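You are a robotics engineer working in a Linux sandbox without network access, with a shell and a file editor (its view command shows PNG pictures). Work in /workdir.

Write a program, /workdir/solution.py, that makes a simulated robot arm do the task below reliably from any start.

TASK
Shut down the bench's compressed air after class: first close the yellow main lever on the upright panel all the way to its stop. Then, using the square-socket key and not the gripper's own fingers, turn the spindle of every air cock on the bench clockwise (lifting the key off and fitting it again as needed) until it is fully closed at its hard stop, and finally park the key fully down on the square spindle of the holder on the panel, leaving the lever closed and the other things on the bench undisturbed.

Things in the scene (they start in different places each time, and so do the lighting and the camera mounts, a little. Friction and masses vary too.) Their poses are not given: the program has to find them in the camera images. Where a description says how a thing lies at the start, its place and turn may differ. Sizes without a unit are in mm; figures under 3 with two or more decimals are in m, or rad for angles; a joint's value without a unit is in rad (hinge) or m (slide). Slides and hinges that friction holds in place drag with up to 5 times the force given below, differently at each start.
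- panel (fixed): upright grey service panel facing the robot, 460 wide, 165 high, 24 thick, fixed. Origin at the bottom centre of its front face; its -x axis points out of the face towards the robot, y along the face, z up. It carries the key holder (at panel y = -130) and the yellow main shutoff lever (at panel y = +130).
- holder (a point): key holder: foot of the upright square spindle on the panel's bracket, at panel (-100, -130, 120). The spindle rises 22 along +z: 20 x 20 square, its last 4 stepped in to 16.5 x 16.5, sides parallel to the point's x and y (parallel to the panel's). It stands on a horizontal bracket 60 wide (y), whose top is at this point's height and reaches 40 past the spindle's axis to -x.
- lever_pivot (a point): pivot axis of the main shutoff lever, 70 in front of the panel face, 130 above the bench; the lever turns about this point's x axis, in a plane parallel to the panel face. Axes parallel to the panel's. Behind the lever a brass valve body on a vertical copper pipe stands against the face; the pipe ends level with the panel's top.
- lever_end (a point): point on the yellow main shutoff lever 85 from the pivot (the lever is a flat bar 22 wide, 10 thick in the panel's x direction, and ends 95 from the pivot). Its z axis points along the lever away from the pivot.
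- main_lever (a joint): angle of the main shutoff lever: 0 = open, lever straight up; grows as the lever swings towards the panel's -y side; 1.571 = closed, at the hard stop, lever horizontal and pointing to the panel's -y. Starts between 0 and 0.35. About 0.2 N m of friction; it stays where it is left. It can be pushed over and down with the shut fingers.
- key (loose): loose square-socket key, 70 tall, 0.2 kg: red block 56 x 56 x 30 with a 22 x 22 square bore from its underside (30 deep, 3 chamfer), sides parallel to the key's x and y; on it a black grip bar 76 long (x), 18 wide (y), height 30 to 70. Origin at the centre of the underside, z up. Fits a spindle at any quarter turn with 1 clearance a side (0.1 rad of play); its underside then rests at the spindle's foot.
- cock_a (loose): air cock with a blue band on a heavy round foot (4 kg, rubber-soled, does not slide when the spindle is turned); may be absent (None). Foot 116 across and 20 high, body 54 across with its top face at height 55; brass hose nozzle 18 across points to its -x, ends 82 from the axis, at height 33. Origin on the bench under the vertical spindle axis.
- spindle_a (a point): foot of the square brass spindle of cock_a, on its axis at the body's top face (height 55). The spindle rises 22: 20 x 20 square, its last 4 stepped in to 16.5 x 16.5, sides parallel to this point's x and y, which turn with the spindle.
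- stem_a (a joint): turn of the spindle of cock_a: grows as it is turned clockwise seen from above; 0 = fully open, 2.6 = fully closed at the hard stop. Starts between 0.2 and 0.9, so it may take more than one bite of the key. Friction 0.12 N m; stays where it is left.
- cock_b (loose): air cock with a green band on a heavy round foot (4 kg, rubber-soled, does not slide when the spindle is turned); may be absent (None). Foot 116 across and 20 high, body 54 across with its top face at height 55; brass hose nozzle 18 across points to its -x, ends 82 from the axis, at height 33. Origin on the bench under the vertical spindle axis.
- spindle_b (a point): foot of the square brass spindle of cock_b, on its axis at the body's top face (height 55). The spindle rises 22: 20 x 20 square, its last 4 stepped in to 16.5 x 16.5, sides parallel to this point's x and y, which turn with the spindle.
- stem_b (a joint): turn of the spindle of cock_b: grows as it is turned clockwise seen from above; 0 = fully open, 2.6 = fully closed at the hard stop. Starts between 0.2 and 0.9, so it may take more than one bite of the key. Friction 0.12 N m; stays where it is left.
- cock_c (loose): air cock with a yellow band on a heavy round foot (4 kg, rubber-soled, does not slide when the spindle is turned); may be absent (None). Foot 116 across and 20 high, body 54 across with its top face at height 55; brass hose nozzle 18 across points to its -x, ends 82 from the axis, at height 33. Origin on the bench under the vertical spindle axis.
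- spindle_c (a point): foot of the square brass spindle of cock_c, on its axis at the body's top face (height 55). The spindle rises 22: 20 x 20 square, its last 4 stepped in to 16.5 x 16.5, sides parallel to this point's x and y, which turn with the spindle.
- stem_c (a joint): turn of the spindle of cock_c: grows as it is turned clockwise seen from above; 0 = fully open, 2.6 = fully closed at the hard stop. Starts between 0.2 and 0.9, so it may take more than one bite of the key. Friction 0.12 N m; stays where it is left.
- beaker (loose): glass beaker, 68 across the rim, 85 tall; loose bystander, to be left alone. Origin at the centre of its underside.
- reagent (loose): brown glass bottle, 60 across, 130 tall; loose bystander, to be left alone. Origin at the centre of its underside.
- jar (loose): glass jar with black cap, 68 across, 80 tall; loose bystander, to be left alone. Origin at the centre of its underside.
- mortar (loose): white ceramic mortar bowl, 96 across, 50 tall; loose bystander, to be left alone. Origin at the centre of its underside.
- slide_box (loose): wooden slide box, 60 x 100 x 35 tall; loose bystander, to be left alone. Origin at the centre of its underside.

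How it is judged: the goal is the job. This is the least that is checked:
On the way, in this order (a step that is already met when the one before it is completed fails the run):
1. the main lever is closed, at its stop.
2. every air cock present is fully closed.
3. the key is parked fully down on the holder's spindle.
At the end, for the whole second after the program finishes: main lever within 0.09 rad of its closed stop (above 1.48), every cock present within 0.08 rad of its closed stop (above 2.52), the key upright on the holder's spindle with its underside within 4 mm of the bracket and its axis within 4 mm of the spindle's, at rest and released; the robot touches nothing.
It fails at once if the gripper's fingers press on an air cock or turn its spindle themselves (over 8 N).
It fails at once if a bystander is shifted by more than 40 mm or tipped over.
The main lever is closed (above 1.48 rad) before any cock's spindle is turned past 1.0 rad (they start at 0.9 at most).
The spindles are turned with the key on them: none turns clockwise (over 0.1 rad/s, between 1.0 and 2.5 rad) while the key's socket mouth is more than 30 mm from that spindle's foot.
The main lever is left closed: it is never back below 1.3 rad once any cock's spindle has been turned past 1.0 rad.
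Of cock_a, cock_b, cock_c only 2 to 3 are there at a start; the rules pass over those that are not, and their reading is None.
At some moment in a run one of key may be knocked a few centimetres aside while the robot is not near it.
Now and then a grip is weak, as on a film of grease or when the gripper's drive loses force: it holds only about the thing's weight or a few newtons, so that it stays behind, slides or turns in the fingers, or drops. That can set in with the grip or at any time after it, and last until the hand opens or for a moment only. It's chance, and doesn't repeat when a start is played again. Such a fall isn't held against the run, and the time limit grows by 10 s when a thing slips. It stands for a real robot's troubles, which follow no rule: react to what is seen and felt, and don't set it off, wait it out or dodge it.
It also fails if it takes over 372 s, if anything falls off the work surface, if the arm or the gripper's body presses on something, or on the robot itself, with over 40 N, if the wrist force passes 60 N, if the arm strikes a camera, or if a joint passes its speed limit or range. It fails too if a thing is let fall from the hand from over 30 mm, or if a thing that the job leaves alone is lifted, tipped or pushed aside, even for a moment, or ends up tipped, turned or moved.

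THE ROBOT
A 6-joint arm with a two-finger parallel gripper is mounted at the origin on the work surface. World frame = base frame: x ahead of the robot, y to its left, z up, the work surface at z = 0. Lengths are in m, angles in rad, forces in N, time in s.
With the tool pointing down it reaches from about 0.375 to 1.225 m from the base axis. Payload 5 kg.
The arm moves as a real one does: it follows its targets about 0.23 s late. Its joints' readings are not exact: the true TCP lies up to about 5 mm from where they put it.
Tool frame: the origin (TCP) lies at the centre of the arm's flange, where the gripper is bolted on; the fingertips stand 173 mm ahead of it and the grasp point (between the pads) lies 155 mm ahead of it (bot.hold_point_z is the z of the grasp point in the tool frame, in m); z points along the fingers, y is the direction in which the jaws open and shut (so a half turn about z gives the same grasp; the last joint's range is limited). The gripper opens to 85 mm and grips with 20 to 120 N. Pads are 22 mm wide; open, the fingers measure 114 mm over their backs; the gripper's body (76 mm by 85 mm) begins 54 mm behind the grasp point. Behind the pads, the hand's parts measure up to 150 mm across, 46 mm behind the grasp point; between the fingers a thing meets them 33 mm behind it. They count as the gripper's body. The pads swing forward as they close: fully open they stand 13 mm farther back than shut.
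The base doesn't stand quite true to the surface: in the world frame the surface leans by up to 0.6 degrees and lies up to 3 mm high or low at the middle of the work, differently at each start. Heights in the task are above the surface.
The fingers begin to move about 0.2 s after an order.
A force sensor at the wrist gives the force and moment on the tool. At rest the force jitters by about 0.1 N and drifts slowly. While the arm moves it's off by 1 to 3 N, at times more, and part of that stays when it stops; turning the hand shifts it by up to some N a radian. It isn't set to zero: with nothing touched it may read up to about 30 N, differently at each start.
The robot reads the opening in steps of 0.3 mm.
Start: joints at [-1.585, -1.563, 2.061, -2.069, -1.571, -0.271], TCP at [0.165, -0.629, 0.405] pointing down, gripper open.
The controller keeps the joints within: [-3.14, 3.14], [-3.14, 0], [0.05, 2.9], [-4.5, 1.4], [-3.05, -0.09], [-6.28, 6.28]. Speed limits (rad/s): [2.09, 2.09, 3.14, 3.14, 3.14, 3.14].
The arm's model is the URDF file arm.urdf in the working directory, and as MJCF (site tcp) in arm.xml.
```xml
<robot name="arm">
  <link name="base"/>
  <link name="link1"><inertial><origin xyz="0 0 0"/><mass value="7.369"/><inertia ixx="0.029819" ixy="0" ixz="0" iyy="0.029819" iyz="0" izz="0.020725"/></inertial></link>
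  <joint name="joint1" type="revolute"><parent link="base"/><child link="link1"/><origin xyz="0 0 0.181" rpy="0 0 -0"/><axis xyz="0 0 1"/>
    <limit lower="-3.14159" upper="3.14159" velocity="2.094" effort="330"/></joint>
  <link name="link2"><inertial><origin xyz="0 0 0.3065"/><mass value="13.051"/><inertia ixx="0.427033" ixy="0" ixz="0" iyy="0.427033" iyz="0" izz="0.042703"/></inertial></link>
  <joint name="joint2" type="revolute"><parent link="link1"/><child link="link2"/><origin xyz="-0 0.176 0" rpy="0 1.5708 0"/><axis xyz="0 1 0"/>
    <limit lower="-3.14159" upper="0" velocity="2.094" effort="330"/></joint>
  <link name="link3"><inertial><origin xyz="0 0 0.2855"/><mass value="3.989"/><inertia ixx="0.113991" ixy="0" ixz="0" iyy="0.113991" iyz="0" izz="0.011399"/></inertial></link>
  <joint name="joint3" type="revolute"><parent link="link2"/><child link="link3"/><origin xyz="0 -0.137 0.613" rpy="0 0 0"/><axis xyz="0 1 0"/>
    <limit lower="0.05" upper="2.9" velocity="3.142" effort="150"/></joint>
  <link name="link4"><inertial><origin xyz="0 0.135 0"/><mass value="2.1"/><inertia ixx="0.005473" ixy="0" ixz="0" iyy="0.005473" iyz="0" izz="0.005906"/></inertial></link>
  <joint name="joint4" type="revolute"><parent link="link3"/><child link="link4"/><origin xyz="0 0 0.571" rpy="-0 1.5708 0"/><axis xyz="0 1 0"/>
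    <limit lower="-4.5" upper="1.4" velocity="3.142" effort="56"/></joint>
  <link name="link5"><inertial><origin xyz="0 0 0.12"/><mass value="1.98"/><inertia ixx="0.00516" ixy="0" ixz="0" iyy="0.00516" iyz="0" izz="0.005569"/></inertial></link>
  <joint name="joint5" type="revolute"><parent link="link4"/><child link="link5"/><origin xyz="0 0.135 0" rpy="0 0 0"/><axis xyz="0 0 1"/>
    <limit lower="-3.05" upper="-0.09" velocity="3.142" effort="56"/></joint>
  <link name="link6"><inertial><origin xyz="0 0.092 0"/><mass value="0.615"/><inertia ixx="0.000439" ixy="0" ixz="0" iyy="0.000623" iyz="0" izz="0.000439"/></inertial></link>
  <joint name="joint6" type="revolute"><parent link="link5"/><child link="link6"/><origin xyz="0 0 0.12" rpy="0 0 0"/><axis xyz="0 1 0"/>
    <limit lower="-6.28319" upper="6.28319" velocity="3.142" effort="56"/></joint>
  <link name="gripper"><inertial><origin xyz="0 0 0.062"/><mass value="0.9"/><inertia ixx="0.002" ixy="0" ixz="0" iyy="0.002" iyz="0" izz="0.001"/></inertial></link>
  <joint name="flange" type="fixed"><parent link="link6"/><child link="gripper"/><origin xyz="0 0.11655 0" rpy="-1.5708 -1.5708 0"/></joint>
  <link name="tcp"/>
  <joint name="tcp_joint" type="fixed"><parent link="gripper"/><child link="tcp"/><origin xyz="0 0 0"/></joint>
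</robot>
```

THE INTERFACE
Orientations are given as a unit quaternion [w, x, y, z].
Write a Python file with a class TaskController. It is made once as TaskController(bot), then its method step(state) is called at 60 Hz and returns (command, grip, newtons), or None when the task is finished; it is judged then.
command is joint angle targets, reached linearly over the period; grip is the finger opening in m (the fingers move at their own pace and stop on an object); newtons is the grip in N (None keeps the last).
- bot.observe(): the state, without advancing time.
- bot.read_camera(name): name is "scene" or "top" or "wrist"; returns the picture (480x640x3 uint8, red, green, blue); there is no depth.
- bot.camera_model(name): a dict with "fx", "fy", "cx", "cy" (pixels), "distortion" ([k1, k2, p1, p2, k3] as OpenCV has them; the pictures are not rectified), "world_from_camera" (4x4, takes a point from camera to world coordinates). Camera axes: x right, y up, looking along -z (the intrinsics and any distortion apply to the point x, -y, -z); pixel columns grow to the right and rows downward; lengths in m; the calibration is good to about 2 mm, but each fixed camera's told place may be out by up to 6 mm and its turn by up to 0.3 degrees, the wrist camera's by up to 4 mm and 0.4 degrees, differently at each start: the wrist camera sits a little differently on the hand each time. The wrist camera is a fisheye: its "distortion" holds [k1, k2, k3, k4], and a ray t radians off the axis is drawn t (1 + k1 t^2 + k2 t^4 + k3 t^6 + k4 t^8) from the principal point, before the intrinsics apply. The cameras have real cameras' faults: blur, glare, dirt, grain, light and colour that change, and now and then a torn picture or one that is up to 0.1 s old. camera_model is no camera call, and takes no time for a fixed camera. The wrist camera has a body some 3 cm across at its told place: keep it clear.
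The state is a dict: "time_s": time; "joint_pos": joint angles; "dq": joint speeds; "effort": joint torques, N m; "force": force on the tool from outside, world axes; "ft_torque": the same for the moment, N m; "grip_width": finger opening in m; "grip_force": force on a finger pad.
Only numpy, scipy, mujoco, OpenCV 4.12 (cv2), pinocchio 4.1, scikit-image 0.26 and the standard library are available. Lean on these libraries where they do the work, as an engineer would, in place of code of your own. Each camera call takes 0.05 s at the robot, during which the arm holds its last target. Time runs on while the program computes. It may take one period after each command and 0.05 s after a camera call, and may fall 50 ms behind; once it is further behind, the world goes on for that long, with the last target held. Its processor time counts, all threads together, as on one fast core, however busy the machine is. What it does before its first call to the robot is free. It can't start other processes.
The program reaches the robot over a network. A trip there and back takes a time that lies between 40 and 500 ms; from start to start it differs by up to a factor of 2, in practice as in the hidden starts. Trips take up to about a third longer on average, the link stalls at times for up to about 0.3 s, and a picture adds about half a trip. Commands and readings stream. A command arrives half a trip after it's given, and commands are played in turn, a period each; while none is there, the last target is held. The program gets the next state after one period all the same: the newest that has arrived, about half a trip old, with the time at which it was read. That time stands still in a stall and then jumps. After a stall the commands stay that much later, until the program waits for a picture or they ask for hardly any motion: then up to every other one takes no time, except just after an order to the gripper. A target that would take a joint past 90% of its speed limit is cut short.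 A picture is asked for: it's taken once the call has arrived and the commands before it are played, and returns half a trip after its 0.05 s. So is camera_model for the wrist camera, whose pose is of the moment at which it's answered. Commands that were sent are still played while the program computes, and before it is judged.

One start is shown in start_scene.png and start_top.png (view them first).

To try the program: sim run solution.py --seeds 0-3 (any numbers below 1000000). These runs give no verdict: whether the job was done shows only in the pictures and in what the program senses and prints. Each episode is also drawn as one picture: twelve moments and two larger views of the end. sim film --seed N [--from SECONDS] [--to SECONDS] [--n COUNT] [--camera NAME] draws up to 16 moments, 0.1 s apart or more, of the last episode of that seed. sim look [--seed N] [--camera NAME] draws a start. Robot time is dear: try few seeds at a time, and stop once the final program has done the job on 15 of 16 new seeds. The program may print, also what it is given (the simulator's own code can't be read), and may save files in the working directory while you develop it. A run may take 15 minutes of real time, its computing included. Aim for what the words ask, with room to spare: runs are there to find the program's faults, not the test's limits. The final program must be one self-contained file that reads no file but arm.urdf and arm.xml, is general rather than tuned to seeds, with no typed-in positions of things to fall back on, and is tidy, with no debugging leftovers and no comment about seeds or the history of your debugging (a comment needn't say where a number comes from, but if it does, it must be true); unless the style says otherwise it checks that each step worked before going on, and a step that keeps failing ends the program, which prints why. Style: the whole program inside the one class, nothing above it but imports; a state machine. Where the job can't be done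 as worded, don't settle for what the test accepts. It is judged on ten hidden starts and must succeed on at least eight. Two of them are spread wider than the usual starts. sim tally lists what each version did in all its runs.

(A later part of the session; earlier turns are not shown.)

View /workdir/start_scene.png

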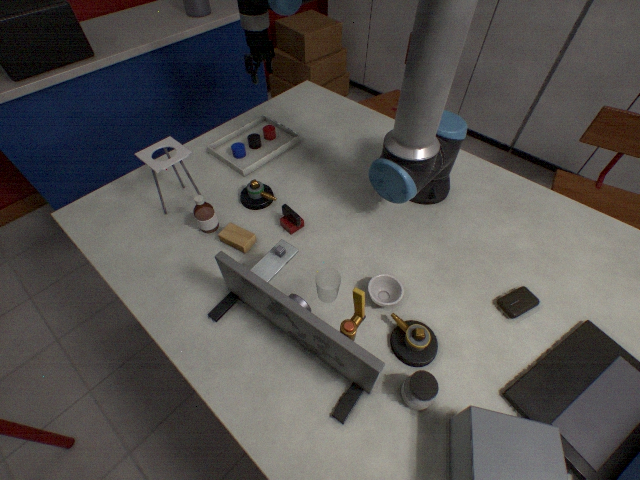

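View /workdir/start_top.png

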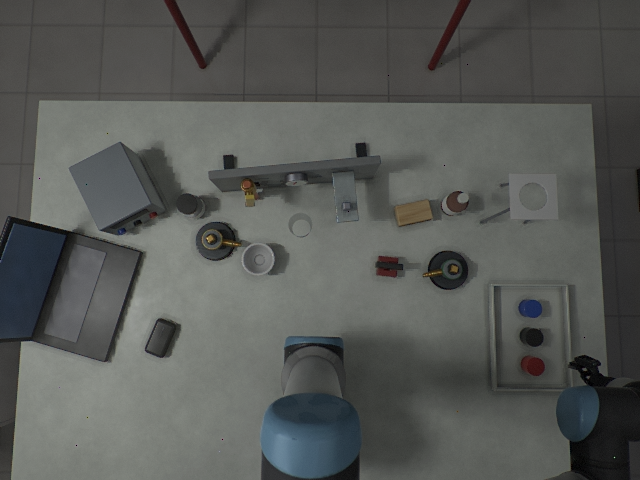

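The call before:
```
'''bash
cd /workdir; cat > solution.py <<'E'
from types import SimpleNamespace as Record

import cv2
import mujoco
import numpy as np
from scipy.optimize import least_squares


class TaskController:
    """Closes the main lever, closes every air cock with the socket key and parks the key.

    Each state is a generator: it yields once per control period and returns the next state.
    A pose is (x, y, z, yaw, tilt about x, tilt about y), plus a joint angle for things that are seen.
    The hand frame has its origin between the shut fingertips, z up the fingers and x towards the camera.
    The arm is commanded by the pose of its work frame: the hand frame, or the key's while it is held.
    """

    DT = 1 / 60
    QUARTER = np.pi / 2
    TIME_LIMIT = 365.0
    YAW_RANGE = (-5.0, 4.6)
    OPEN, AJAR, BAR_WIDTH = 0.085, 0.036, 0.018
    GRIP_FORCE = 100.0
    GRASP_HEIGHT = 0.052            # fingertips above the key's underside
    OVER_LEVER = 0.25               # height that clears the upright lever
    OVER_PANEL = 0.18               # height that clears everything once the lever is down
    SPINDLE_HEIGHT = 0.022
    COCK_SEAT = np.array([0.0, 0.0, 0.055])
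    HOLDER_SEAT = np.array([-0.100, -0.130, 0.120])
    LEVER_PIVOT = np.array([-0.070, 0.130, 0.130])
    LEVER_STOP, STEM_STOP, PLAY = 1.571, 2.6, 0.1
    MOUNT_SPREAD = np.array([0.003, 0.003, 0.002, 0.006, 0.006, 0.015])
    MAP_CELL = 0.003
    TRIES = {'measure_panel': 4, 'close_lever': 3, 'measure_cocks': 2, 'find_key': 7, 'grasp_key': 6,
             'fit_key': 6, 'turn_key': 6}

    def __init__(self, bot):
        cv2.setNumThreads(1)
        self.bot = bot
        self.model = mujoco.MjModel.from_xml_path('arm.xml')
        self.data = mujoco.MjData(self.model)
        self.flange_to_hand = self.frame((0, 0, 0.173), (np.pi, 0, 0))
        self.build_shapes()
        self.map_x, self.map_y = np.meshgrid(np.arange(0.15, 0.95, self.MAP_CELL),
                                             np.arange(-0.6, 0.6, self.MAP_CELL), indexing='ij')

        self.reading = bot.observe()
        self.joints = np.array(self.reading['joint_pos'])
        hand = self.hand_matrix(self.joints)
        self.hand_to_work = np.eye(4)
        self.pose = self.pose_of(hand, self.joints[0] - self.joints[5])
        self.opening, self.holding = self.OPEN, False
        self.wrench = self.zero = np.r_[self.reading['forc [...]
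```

```text
seed 0: stopped at 82.37 s: the force at the wrist passed 60 N (82.37 s, 4.72 s of it while the program computed)
  peaks (forces smoothed over 0.04 s; joint_speed as a share of its limit): {'wrist_N': 60.23, 'joint_speed': 0.67}
  printed:
    data/run_1799216916861908370.pkl
    [ 14.3 s] measure_panel: lever at 0.33 rad
    [ 29.7 s] close_lever: stop felt at 1.57 rad, lever seen at 1.54 rad
    [ 53.7 s] measure_cocks: stems at 0.64, 0.51 rad
    [ 68.1 s] grasp_key: grip [ 0.0016 -0.0002 -0.051  -0.0004 -0.0056 -0.0008  0.    ] 0.89
    [ 68.1 s] grasp_key: holding the key
    [ 71.5 s] fit_key: grip [ 0.0014 -0.0005 -0.0517  0.0034 -0.009   0.0001  0.    ] 0.82
seed 0 drawn, picture: /workdir/pics/film_18_0.png
1 run
```

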